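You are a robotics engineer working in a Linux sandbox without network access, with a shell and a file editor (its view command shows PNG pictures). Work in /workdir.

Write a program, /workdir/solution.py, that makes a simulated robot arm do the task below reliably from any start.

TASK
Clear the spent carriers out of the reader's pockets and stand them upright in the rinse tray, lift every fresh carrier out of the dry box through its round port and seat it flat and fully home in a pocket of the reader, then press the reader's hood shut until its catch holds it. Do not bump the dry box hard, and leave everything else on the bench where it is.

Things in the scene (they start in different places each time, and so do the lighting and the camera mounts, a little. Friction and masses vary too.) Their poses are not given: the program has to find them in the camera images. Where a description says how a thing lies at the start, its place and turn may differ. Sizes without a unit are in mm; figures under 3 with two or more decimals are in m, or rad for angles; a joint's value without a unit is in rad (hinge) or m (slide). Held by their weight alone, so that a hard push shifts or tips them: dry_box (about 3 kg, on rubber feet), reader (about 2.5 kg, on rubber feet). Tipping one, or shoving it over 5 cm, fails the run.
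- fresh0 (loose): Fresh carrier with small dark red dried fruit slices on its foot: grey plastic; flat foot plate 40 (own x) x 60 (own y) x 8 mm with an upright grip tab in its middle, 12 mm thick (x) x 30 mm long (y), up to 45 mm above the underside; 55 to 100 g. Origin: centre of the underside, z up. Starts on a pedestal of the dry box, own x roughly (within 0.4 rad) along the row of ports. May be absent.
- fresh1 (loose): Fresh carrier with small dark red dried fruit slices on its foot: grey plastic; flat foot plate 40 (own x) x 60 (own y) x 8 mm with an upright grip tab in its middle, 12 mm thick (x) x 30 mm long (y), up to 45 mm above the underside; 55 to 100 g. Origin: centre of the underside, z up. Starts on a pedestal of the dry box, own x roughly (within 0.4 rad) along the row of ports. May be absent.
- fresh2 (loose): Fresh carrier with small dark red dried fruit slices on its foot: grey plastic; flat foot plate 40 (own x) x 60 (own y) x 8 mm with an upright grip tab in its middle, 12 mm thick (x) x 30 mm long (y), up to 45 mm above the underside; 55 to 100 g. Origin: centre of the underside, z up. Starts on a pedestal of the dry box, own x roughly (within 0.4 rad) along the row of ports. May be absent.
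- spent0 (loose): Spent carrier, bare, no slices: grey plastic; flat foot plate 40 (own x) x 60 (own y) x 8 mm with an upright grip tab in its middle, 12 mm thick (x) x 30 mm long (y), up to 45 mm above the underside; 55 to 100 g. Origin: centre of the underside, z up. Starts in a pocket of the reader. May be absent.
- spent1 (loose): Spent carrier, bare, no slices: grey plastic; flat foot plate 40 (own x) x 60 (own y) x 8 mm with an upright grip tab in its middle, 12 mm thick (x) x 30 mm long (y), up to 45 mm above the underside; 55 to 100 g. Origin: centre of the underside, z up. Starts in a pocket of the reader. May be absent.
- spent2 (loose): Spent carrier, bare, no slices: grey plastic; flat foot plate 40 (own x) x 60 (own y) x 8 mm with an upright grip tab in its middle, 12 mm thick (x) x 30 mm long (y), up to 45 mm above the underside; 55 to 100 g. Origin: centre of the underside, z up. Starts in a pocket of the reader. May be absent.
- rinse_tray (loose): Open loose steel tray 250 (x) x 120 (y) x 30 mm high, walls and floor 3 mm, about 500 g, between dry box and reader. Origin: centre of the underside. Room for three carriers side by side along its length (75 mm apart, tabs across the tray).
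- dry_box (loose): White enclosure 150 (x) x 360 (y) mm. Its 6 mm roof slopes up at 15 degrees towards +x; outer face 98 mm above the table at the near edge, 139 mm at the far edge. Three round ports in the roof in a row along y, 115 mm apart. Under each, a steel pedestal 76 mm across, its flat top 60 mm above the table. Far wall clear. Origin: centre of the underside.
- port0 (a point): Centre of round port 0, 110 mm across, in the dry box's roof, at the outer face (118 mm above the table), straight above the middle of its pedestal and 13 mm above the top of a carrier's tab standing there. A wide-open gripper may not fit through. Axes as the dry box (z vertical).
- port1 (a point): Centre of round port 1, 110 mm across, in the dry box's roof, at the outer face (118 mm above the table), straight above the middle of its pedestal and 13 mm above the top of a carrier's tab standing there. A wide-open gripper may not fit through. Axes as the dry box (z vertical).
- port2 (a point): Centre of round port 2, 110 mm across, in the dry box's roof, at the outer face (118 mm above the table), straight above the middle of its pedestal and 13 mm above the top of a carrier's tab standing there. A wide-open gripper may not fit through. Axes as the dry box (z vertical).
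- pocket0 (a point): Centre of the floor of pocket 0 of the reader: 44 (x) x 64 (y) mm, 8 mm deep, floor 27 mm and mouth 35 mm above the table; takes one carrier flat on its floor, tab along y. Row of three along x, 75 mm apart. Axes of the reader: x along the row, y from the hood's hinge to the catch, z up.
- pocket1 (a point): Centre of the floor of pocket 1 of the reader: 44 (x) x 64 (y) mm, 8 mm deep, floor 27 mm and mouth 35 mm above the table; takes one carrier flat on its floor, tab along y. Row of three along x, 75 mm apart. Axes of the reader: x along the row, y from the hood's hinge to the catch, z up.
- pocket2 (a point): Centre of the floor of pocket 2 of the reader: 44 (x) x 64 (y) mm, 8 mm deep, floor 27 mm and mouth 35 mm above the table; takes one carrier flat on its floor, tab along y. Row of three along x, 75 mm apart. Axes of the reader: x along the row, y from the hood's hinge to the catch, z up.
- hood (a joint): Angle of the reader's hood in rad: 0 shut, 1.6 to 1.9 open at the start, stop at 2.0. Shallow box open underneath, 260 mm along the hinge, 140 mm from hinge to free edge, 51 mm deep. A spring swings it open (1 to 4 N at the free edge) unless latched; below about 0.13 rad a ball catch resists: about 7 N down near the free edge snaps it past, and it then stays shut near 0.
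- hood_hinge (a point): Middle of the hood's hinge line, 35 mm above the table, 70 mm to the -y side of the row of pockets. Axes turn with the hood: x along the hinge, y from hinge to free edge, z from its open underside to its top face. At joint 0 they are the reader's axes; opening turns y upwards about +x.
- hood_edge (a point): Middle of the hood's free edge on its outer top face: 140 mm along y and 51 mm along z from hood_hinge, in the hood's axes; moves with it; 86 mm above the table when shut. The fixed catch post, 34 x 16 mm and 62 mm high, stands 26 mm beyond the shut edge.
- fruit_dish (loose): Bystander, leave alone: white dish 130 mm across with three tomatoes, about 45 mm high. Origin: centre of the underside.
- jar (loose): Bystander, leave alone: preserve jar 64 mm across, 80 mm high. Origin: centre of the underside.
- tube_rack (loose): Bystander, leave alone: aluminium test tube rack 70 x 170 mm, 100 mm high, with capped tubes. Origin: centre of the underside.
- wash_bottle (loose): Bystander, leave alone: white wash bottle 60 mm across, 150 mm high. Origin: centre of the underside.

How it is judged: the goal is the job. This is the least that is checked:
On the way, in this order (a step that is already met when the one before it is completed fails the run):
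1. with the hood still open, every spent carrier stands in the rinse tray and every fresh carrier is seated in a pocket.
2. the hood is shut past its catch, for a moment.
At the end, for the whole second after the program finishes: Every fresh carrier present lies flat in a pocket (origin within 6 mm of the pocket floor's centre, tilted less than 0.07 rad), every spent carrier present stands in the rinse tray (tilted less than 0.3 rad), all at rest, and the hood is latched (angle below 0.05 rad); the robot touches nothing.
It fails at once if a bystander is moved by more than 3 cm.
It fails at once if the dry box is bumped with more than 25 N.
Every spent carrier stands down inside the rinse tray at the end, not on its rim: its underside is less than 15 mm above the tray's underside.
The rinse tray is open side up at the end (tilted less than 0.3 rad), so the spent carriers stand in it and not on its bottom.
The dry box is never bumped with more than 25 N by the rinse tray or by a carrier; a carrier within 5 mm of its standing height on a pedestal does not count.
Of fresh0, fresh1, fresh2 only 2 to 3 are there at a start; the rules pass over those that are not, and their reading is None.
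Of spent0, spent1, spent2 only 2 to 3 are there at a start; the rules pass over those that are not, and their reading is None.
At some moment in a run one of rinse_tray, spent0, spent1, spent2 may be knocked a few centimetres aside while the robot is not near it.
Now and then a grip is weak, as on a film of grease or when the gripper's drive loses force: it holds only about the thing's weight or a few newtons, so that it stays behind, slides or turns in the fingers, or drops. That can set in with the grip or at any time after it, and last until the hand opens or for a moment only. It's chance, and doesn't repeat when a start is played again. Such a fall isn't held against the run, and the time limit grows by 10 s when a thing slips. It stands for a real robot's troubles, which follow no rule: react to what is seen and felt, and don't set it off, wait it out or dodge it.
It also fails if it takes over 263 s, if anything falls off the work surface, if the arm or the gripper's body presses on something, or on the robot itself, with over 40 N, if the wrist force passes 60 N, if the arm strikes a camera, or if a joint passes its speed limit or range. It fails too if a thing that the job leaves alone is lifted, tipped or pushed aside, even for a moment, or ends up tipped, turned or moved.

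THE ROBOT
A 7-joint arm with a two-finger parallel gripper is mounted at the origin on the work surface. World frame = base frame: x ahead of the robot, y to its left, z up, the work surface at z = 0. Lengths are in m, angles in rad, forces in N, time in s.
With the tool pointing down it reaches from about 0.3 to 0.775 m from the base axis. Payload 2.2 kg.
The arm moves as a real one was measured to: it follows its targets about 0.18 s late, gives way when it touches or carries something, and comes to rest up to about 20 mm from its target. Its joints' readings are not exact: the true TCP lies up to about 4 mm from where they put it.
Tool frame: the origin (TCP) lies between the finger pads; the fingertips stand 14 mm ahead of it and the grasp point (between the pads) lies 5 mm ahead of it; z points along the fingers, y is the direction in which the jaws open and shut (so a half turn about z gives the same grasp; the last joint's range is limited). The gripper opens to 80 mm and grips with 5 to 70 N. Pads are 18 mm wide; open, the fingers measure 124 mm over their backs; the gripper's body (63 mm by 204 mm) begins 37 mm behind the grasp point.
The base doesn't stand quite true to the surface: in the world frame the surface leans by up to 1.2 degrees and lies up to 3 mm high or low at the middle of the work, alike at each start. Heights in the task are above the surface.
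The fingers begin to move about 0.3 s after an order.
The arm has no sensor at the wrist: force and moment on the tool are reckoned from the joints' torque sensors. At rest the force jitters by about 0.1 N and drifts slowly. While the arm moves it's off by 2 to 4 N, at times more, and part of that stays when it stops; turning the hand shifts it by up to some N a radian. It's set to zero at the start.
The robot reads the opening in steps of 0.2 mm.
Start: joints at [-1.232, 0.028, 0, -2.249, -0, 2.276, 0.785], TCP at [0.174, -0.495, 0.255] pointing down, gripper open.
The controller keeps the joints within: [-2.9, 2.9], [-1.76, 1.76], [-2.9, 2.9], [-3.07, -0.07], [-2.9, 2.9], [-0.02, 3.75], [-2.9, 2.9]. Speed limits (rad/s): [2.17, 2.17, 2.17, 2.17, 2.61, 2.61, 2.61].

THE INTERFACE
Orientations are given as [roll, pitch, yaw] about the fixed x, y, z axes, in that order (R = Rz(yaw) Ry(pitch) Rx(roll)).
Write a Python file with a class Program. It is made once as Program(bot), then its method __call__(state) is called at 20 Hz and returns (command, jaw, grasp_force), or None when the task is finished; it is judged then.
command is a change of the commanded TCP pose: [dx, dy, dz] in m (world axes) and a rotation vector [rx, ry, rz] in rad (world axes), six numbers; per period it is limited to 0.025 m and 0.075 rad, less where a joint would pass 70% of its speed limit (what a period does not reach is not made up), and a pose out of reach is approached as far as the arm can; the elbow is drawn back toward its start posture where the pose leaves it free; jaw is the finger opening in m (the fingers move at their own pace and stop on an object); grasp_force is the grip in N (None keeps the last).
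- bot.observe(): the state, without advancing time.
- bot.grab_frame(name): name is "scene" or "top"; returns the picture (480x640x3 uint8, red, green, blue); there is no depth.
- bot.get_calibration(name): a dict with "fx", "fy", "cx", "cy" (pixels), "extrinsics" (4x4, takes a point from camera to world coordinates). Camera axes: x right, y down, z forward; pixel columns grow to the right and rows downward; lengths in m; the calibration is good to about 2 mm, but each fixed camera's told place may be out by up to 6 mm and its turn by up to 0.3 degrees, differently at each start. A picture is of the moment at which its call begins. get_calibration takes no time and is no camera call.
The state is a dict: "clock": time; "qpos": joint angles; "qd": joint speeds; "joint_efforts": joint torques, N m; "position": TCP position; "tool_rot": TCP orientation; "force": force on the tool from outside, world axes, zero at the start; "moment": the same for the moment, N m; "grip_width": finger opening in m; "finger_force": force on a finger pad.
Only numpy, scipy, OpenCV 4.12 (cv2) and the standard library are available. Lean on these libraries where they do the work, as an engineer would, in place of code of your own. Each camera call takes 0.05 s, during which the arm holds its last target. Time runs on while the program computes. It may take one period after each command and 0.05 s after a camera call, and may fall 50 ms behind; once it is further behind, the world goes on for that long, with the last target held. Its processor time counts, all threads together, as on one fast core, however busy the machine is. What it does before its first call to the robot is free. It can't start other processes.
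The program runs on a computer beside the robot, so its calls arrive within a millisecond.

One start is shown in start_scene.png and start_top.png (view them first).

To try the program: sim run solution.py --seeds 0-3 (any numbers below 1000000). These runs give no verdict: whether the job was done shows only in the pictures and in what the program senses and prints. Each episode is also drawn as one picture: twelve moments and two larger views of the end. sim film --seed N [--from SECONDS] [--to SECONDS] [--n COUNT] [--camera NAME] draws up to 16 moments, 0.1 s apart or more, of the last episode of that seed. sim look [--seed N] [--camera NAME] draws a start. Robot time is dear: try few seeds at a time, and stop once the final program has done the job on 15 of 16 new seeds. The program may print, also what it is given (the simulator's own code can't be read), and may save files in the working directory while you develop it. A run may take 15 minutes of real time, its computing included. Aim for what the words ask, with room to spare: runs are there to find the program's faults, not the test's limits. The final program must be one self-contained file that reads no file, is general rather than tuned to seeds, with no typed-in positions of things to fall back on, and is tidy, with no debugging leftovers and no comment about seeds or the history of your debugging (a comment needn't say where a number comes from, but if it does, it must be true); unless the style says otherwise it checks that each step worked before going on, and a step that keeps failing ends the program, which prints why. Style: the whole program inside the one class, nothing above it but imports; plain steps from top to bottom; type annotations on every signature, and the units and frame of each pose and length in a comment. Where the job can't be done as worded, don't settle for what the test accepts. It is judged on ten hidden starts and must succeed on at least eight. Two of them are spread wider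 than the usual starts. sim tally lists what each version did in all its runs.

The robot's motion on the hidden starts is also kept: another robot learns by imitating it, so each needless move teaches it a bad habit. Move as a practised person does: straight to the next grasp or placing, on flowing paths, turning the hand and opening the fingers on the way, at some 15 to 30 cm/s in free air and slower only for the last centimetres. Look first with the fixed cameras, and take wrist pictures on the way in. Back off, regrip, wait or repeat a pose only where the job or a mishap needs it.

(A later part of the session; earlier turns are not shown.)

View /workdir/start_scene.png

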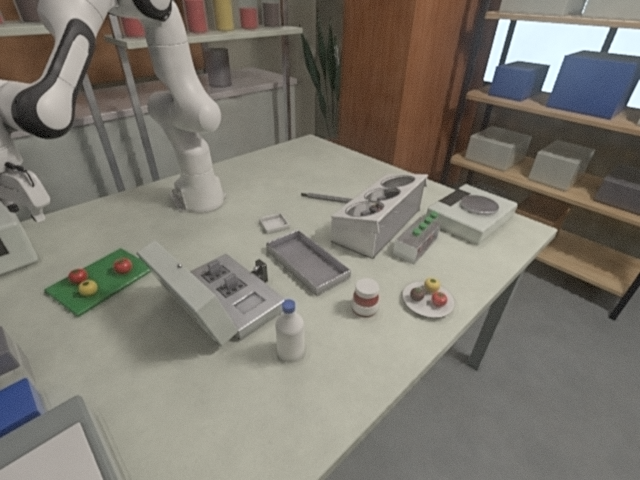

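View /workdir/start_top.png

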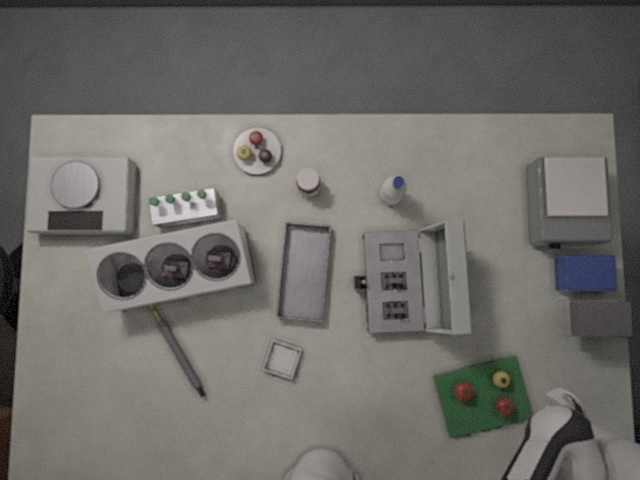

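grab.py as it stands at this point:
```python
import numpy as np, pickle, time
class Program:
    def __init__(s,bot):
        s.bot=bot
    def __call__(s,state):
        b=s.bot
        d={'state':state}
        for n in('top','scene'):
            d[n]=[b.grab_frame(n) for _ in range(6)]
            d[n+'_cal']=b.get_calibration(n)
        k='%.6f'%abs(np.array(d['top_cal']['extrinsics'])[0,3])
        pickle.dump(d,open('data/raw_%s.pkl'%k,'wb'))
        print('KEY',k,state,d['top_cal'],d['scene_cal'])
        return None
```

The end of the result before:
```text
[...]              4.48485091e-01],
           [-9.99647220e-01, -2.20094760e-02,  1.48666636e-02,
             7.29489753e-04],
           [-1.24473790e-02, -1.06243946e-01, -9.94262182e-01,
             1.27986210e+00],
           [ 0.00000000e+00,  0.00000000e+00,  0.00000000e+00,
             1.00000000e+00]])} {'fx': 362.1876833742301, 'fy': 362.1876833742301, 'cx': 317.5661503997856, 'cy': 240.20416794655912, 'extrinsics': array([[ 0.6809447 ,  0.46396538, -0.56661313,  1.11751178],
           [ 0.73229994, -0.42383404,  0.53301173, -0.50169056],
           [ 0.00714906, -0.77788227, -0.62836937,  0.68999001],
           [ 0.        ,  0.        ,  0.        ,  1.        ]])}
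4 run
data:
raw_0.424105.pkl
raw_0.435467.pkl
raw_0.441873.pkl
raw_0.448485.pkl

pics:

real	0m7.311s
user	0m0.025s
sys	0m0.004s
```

```bash
cd /workdir; cat > ren.py <<'E'
import sys,re,os
t=sys.stdin.read()
for s,k in re.findall(r'seed (\d+): ran.*?KEY (\S+)',t,re.S):
    os.rename(f'data/raw_{k}.pkl',f'data/s{s}.pkl')
E
i=0; for k in 0.441873 0.424105 0.435467 0.448485; do mv data/raw_$k.pkl data/s$i.pkl; i=$((i+1)); done
sim run grab.py --seeds 4-19 | python3 ren.py; ls data
cat > mont.py <<'E'
import pickle,cv2,numpy as np
for cam in('top','scene'):
    ims=[pickle.load(open(f'data/s{i}.pkl','rb'))[cam][0][60:440,40:600,::-1] for i in range(12)]
    cv2.imwrite(f'm_{cam}.png',np.vstack([np.hstack(ims[i:i+3]) for i in range(0,12,3)]))
E
python3 mont.py
```

View /workdir/m_top.png

View /workdir/m_scene.png

```text
s0.pkl
s1.pkl
s10.pkl
s11.pkl
s12.pkl
s13.pkl
s14.pkl
s15.pkl
s16.pkl
s17.pkl
s18.pkl
s19.pkl
s2.pkl
s3.pkl
s4.pkl
s5.pkl
s6.pkl
s7.pkl
s8.pkl
s9.pkl
```

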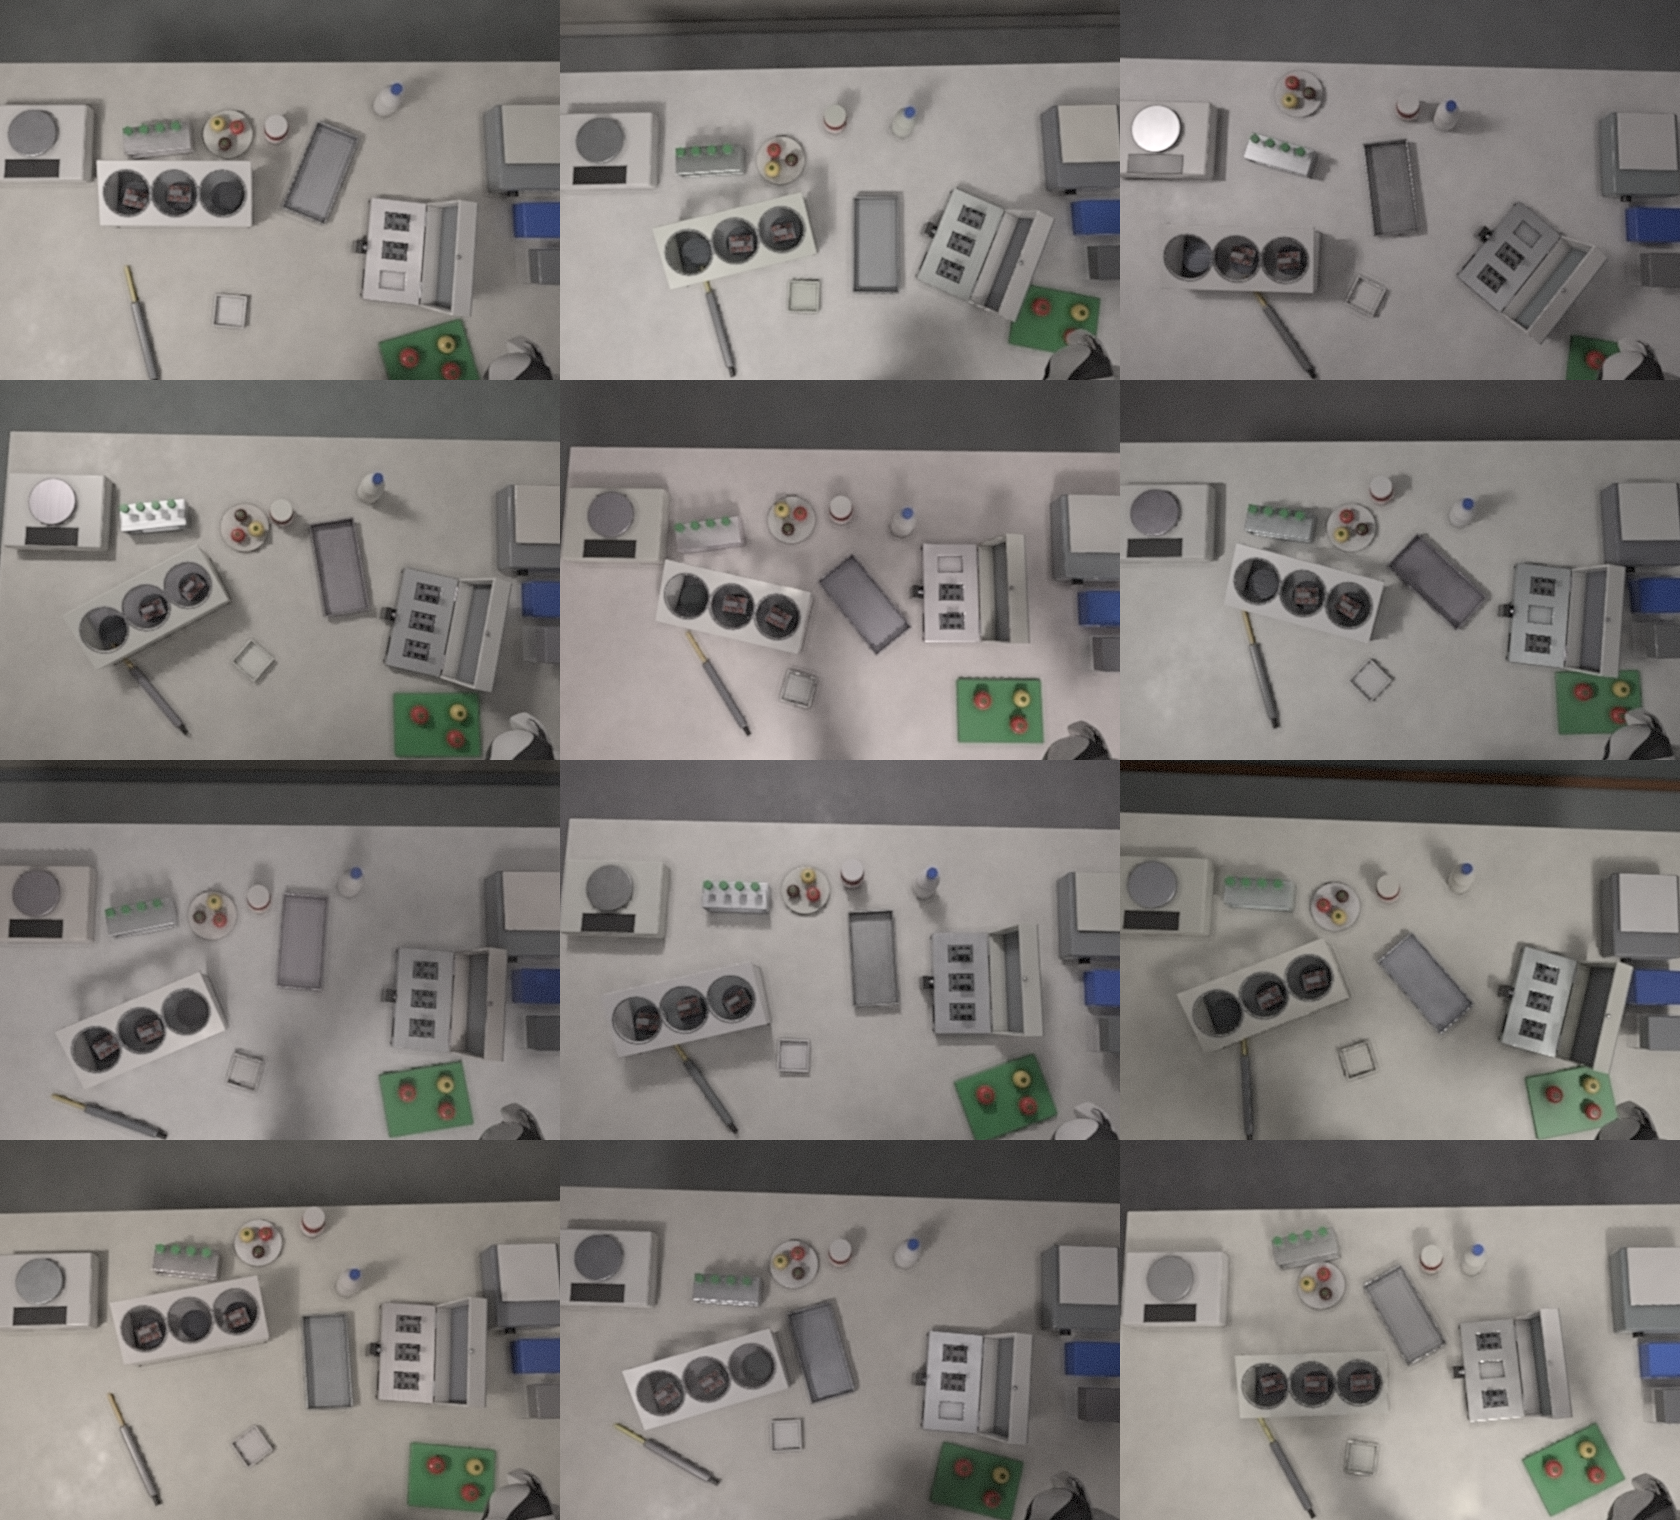

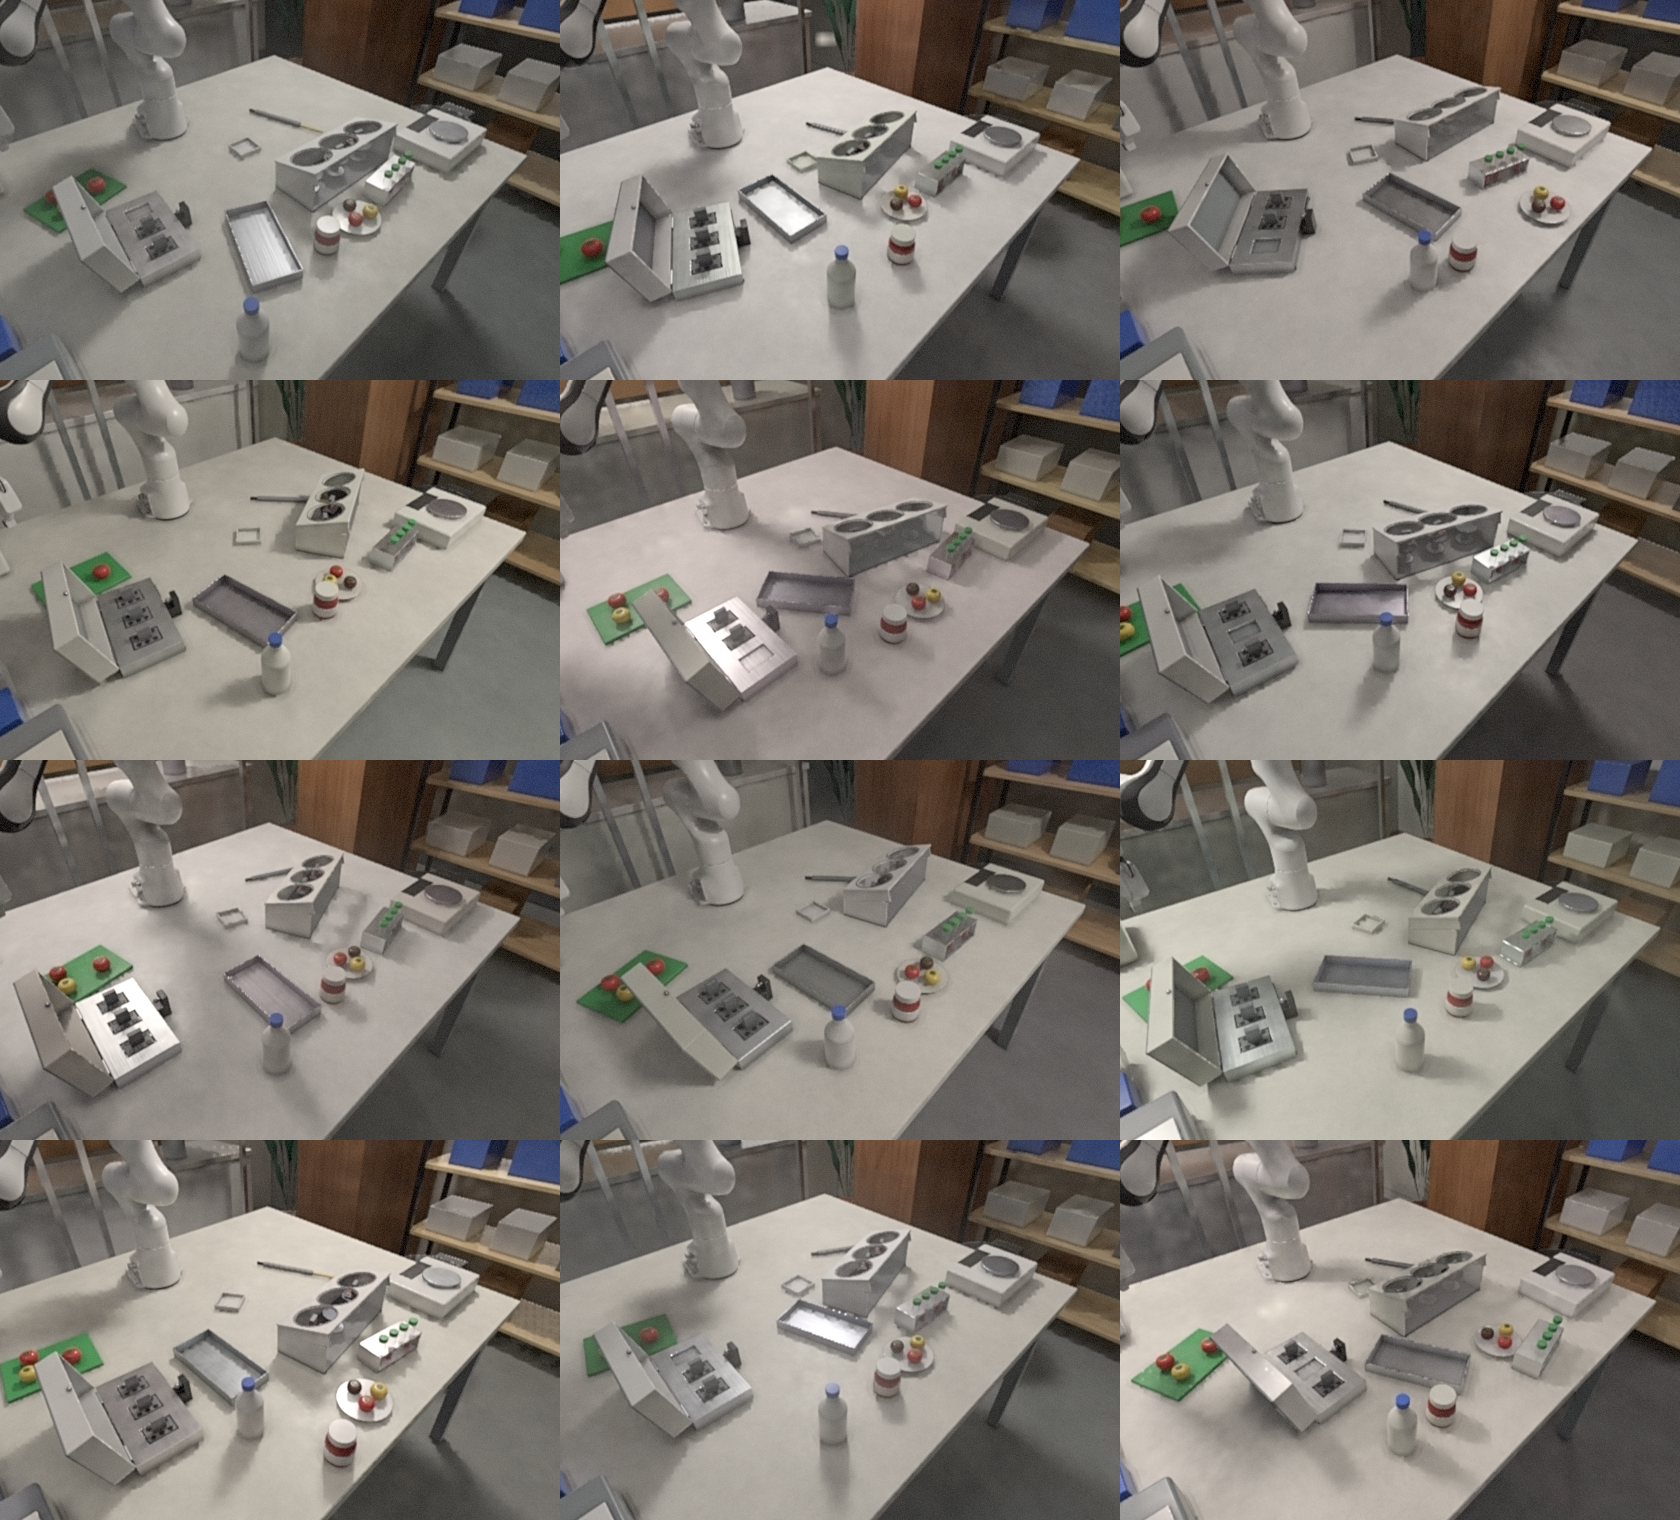

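```bash
cd /workdir; cat > z.py <<'E'
import pickle,cv2,numpy as np
def L(i): return pickle.load(open(f'data/s{i}.pkl','rb'))
def crop(i,cam,x,y,w,h,s,n=6):
    im=np.mean(L(i)[cam][:n],0)[y:y+h,x:x+w,::-1]
    return cv2.resize(np.clip(im*1.3,0,255).astype(np.uint8),None,fx=s,fy=s,interpolation=cv2.INTER_CUBIC)
if __name__=='__main__':
  a=np.hstack([crop(0,'top',130,190,170,140,5),crop(0,'top',370,245,170,140,5)])
  b=np.hstack([crop(0,'scene',290,160,170,140,5),crop(0,'scene',80,225,170,140,5)])
  cv2.imwrite('z.png',np.vstack([a,b]))
  d=L(0); print(np.std(np.array(d['top'],float),0).mean(),np.std(np.array(d['scene'],float),0).mean(),[f.mean() for f in d['top']])
  cv2.imwrite('z2.png',np.hstack([crop(0,'top',0,0,640,480,2)]))
E
python3 z.py
```

View /workdir/z.png

View /workdir/z2.png

```text
2.5183978241909326 2.502454043333389 [np.float64(121.2808984375), np.float64(121.27965277777778), np.float64(121.27884874131945), np.float64(121.27900173611111), np.float64(121.27545138888888), np.float64(121.2767654079861)]
```

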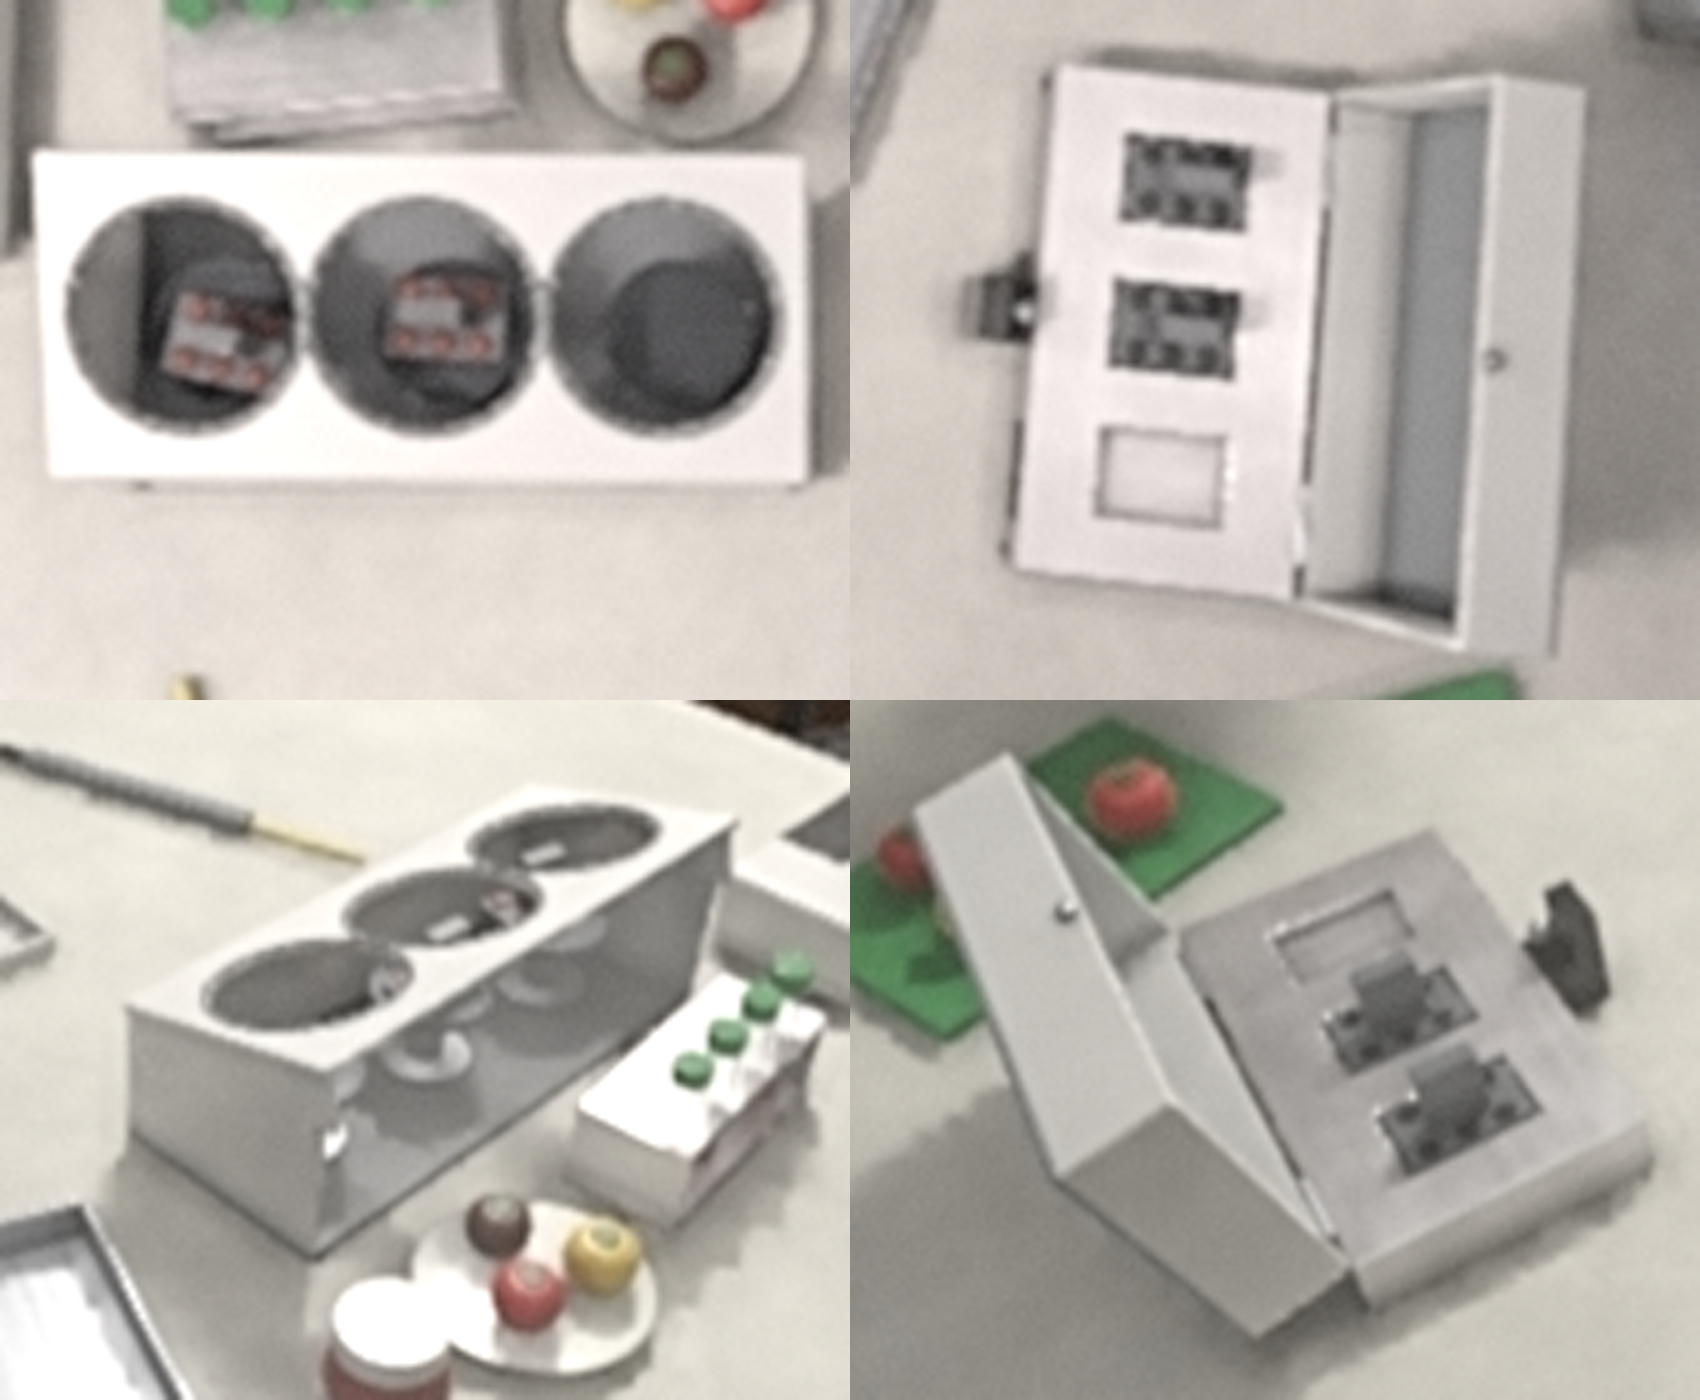

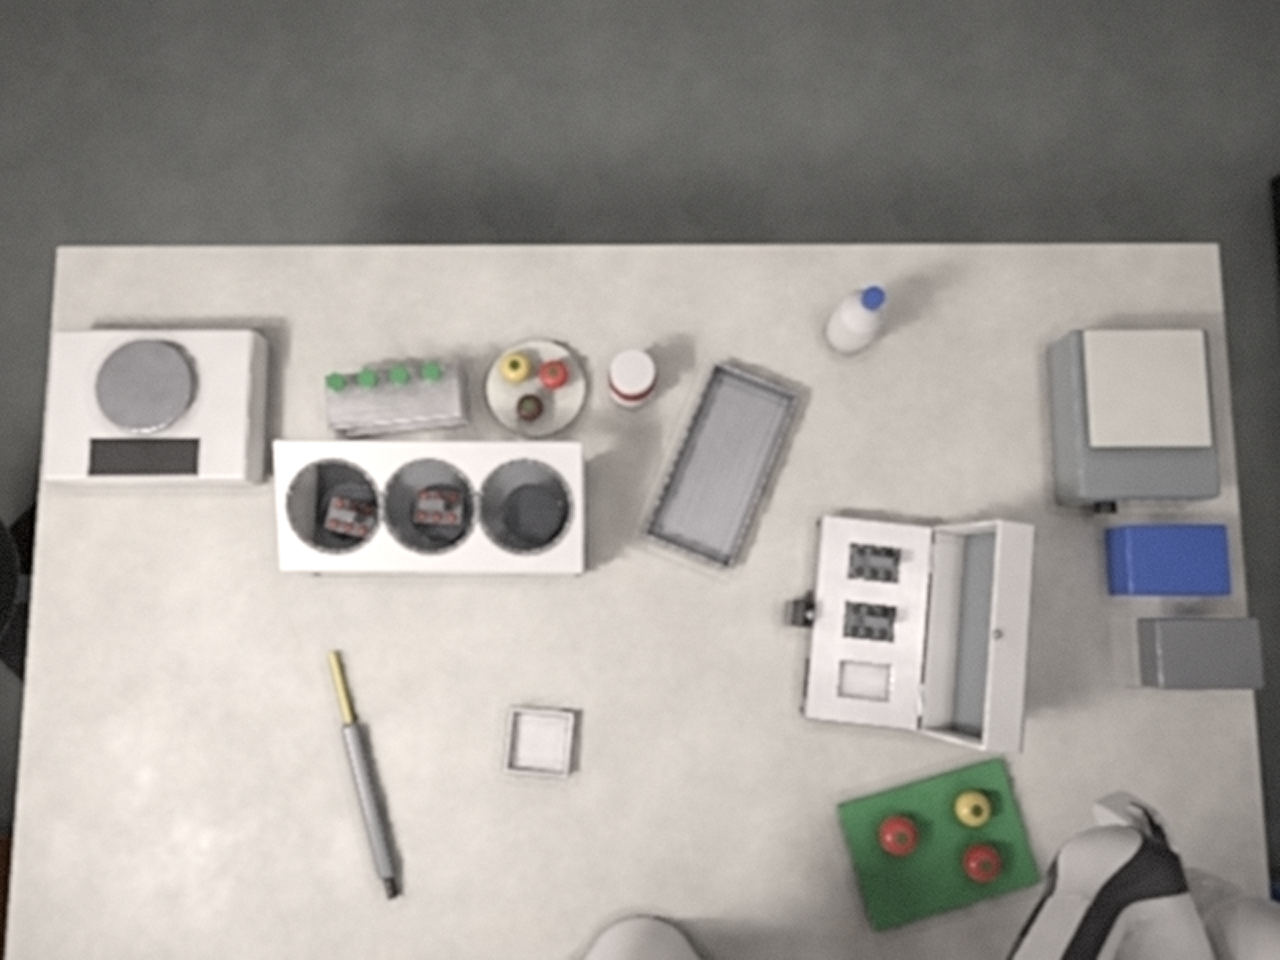

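```bash
cd /workdir; cat > v0.py <<'E'
import pickle,cv2,numpy as np,time
cv2.setNumThreads(1)
def L(i): return pickle.load(open(f'data/s{i}.pkl','rb'))
def proj(c,P):
    E=c['extrinsics'];q=(P-E[:3,3])@E[:3,:3]
    return np.stack([c['fx']*q[...,0]/q[...,2]+c['cx'],c['fy']*q[...,1]/q[...,2]+c['cy']],-1)
def Rz(a): return np.array([[np.cos(a),-np.sin(a),0],[np.sin(a),np.cos(a),0],[0,0,1]])
def rect(im,c,o,yaw,hx,hy,res):
    X,Y=np.meshgrid(np.arange(-hx,hx+1e-9,res),np.arange(-hy,hy+1e-9,res))
    P=np.stack([X,Y,0*X],-1)@Rz(yaw).T+o
    uv=proj(c,P).astype(np.float32)
    return cv2.remap(im,uv[...,0],uv[...,1],cv2.INTER_CUBIC,borderMode=cv2.BORDER_REPLICATE),P
def rc(cx,cy,hx,hy):
    c=np.array([[-1,-1],[1,-1],[1,1],[-1,1],[-1,-1]])*[hx,hy]+[cx,cy]
    return [(c[i],c[i+1]) for i in range(4)]
def circ(cx,cy,r):
    a=np.linspace(0,2*np.pi,33);c=np.c_[cx+r*np.cos(a),cy+r*np.sin(a)]
    return [(c[i],c[i+1]) for i in range(32)]
def samp(segs):
    P=[];A=[]
    for a,b in segs:
        n=max(1,int(np.linalg.norm(b-a)/.003))
        for t in (np.arange(n)+.5)/n: P.append(a+t*(b-a));A.append(np.arctan2(*(b-a)[::-1])+np.pi/2)
    return np.array(P),np.array(A)
def coarse(g,c,z,segs,yaws):
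    res=.004
    r,P=rect(cv2.GaussianBlur(np.log(g+10),(0,0),.8),c,np.array([.52,0,z]),0,.4,.66,res)
    G=cv2.Sobel(r,-1,1,0)/8+1j*cv2.Sobel(r,-1,0,1)/8
    F=G*G/(abs(G)**2+.02**2);F=np.dstack([F.real,F.imag]).astype(np.float32)
    p,a=samp(segs);best=(-1,)
    for y in yaws:
        q=np.round(p@Rz(y)[:2,:2].T/res).astype(int);lo=q.min(0);q-=lo
        T=np.zeros((*(q.max(0)+1)[::-1],2),np.float32);T[q[:,1],q[:,0]]=np.c_[np.cos(2*(a+y)),np.sin(2*(a+y))]
        s=cv2.matchTemplate(F,T,cv2.TM_CCORR)/(T**2).sum();_,m,_,l=cv2.minMaxLoc(s)
        if m>best[0]:best=(m,P[l[1]-lo[1],l[0]-lo[0]],y)
    return best
M={'box':(.118,sum([circ(0,y,.055) for y in(-.115,0,.115)],[])),
'reader':(.035,sum([rc(x,0,.022,.032) for x in(-.075,0,.075)],[])+rc(0,0,.13,.07)),
'tray':(.03,rc(0,0,.125,.06))}
if __name__=='__main__':
  out={k:[] for k in M};res={}
  for i in range(20):
    d=L(i);im=np.mean(d['top'],0).astype(np.float32);g=im.mean(2);t=time.time()
    for k,(z,s) in M.items():
        b=coarse(g,d['top_cal'],z,s,np.arange(-np.pi/2,np.pi/2,.05));res[i,k]=b
        print(i,k,'%.2f'%b[0],b[1].round(3),'%.2f'%b[2],end=' | ')
        out[k].append(rect(im,d['top_cal'],b[1],b[2]+(np.pi/2 if k=='box' else 0),.2,.12,.001)[0])
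    print(time.time()-t)
  pickle.dump(res,open('coarse.pkl','wb'))
  for k in M: cv2.imwrite(f'r_{k}.png',np.vstack([np.hstack(out[k][i:i+4]) for i in range(0,20,4)])[...,::-1]*1.25)
E
python3 v0.py
```

View /workdir/r_box.png

View /workdir/r_reader.png

```text
0 box 0.92 [0.584 0.256 0.118] -0.02 | 0 reader 0.81 [ 0.444 -0.288  0.035] -0.12 | 0 tray 0.80 [ 0.656 -0.128  0.03 ] -0.37 | 0.7323977947235107
1 box 0.96 [0.468 0.272 0.118] 0.23 | 1 reader 0.75 [ 0.448 -0.296  0.035] -0.47 | 1 tray 0.87 [ 0.468 -0.088  0.03 ] -0.02 | 0.716717004776001
2 box 0.87 [0.42  0.392 0.118] -0.02 | 2 reader 0.66 [ 0.436 -0.288  0.035] -0.67 | 2 tray 0.84 [0.6   0.004 0.03 ] 0.13 | 0.7379825115203857
3 box 0.84 [0.472 0.356 0.118] 0.53 | 3 reader 0.71 [ 0.452 -0.348  0.035] -0.17 | 3 tray 0.84 [ 0.576 -0.144  0.03 ] 0.18 | 0.719200611114502
4 box 0.90 [0.5   0.284 0.118] -0.22 | 4 reader 0.85 [ 0.544 -0.268  0.035] 0.03 | 4 tray 0.87 [ 0.512 -0.044  0.03 ] 0.68 | 0.7023589611053467
5 box 0.95 [0.524 0.24  0.118] -0.27 | 5 reader 0.73 [ 0.464 -0.356  0.035] -0.12 | 5 tray 0.78 [ 0.56  -0.112  0.03 ] 0.83 | 0.7162353992462158
6 box 0.93 [0.396 0.328 0.118] 0.43 | 6 reader 0.79 [ 0.476 -0.372  0.035] -0.07 | 6 tray 0.80 [ 0.624 -0.06   0.03 ] -0.07 | 0.7152163982391357
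7 box 0.84 [0.432 0.396 0.118] 0.23 | 7 reader 0.82 [ 0.52  -0.288  0.035] 0.03 | 7 tray 0.91 [ 0.552 -0.064  0.03 ] 0.08 | 0.7205843925476074
8 box 0.91 [0.468 0.316 0.118] 0.38 | 8 reader 0.88 [ 0.468 -0.372  0.035] -0.27 | 8 tray 0.74 [ 0.528 -0.06   0.03 ] 0.73 | 0.7178113460540771
9 box 0.94 [0.628 0.232 0.118] 0.18 | 9 reader 0.83 [ 0.54  -0.324  0.035] -0.12 | 9 tray 0.89 [ 0.524 -0.132  0.03 ] 0.03 | 0.7219016551971436
10 box 0.95 [0.436 0.32  0.118] 0.33 | 10 reader 0.78 [ 0.444 -0.3    0.035] -0.07 | 10 tray 0.81 [0.52  0.036 0.03 ] 0.33 | 0.7252197265625
11 box 0.89 [0.452 0.24  0.118] 0.03 | 11 reader 0.78 [ 0.488 -0.216  0.035] 0.08 | 11 tray 0.75 [0.632 0.012 0.03 ] 0.53 | 0.7622876167297363
12 box 0.84 [0.408 0.416 0.118] -0.17 | 12 reader 0.77 [ 0.548 -0.196  0.035] -0.02 | 12 tray 0.82 [0.608 0.088 0.03 ] 0.38 | 0.7527239322662354
13 box 0.79 [0.52  0.352 0.118] 0.28 | 13 reader 0.75 [ 0.5   -0.26   0.035] -0.32 | 13 tray 0.87 [0.504 0.024 0.03 ] 0.08 | 0.7188582420349121
14 box 0.86 [0.5   0.336 0.118] 0.43 | 14 reader 0.75 [ 0.408 -0.308  0.035] 0.13 | 14 tray 0.86 [ 0.54 -0.02  0.03] 0.23 | 0.7280740737915039
15 box 0.85 [0.464 0.316 0.118] -0.02 | 15 reader 0.87 [ 0.444 -0.256  0.035] 0.13 | 15 tray 0.87 [0.544 0.012 0.03 ] 0.18 | 0.7228569984436035
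16 box 0.87 [0.464 0.328 0.118] 0.18 | 16 reader 0.82 [ 0.42  -0.388  0.035] 0.08 | 16 tray 0.87 [ 0.42 -0.38  0.03] 0.08 | 0.719780683517456
17 box 0.92 [0.4   0.288 0.118] 0.13 | 17 reader 0.73 [ 0.468 -0.372  0.035] -0.47 | 17 tray 0.74 [ 0.436 -0.112  0.03 ] -0.72 | 0.725459098815918
18 box 0.96 [0.436 0.196 0.118] -0.02 | 18 reader 0.75 [ 0.52  -0.312  0.035] -0.02 | 18 tray 0.76 [ 0.636 -0.032  0.03 ] 1.13 | 0.7378122806549072
19 box 0.87 [0.496 0.312 0.118] -0.07 | 19 reader 0.93 [ 0.508 -0.356  0.035] 0.03 | 19 tray 0.90 [ 0.508 -0.352  0.03 ] 0.03 | 0.7384178638458252
[ WARN:0@14.967] global loadsave.cpp:1063 imwrite_ Unsupported depth image for selected encoder is fallbacked to CV_8U.
```

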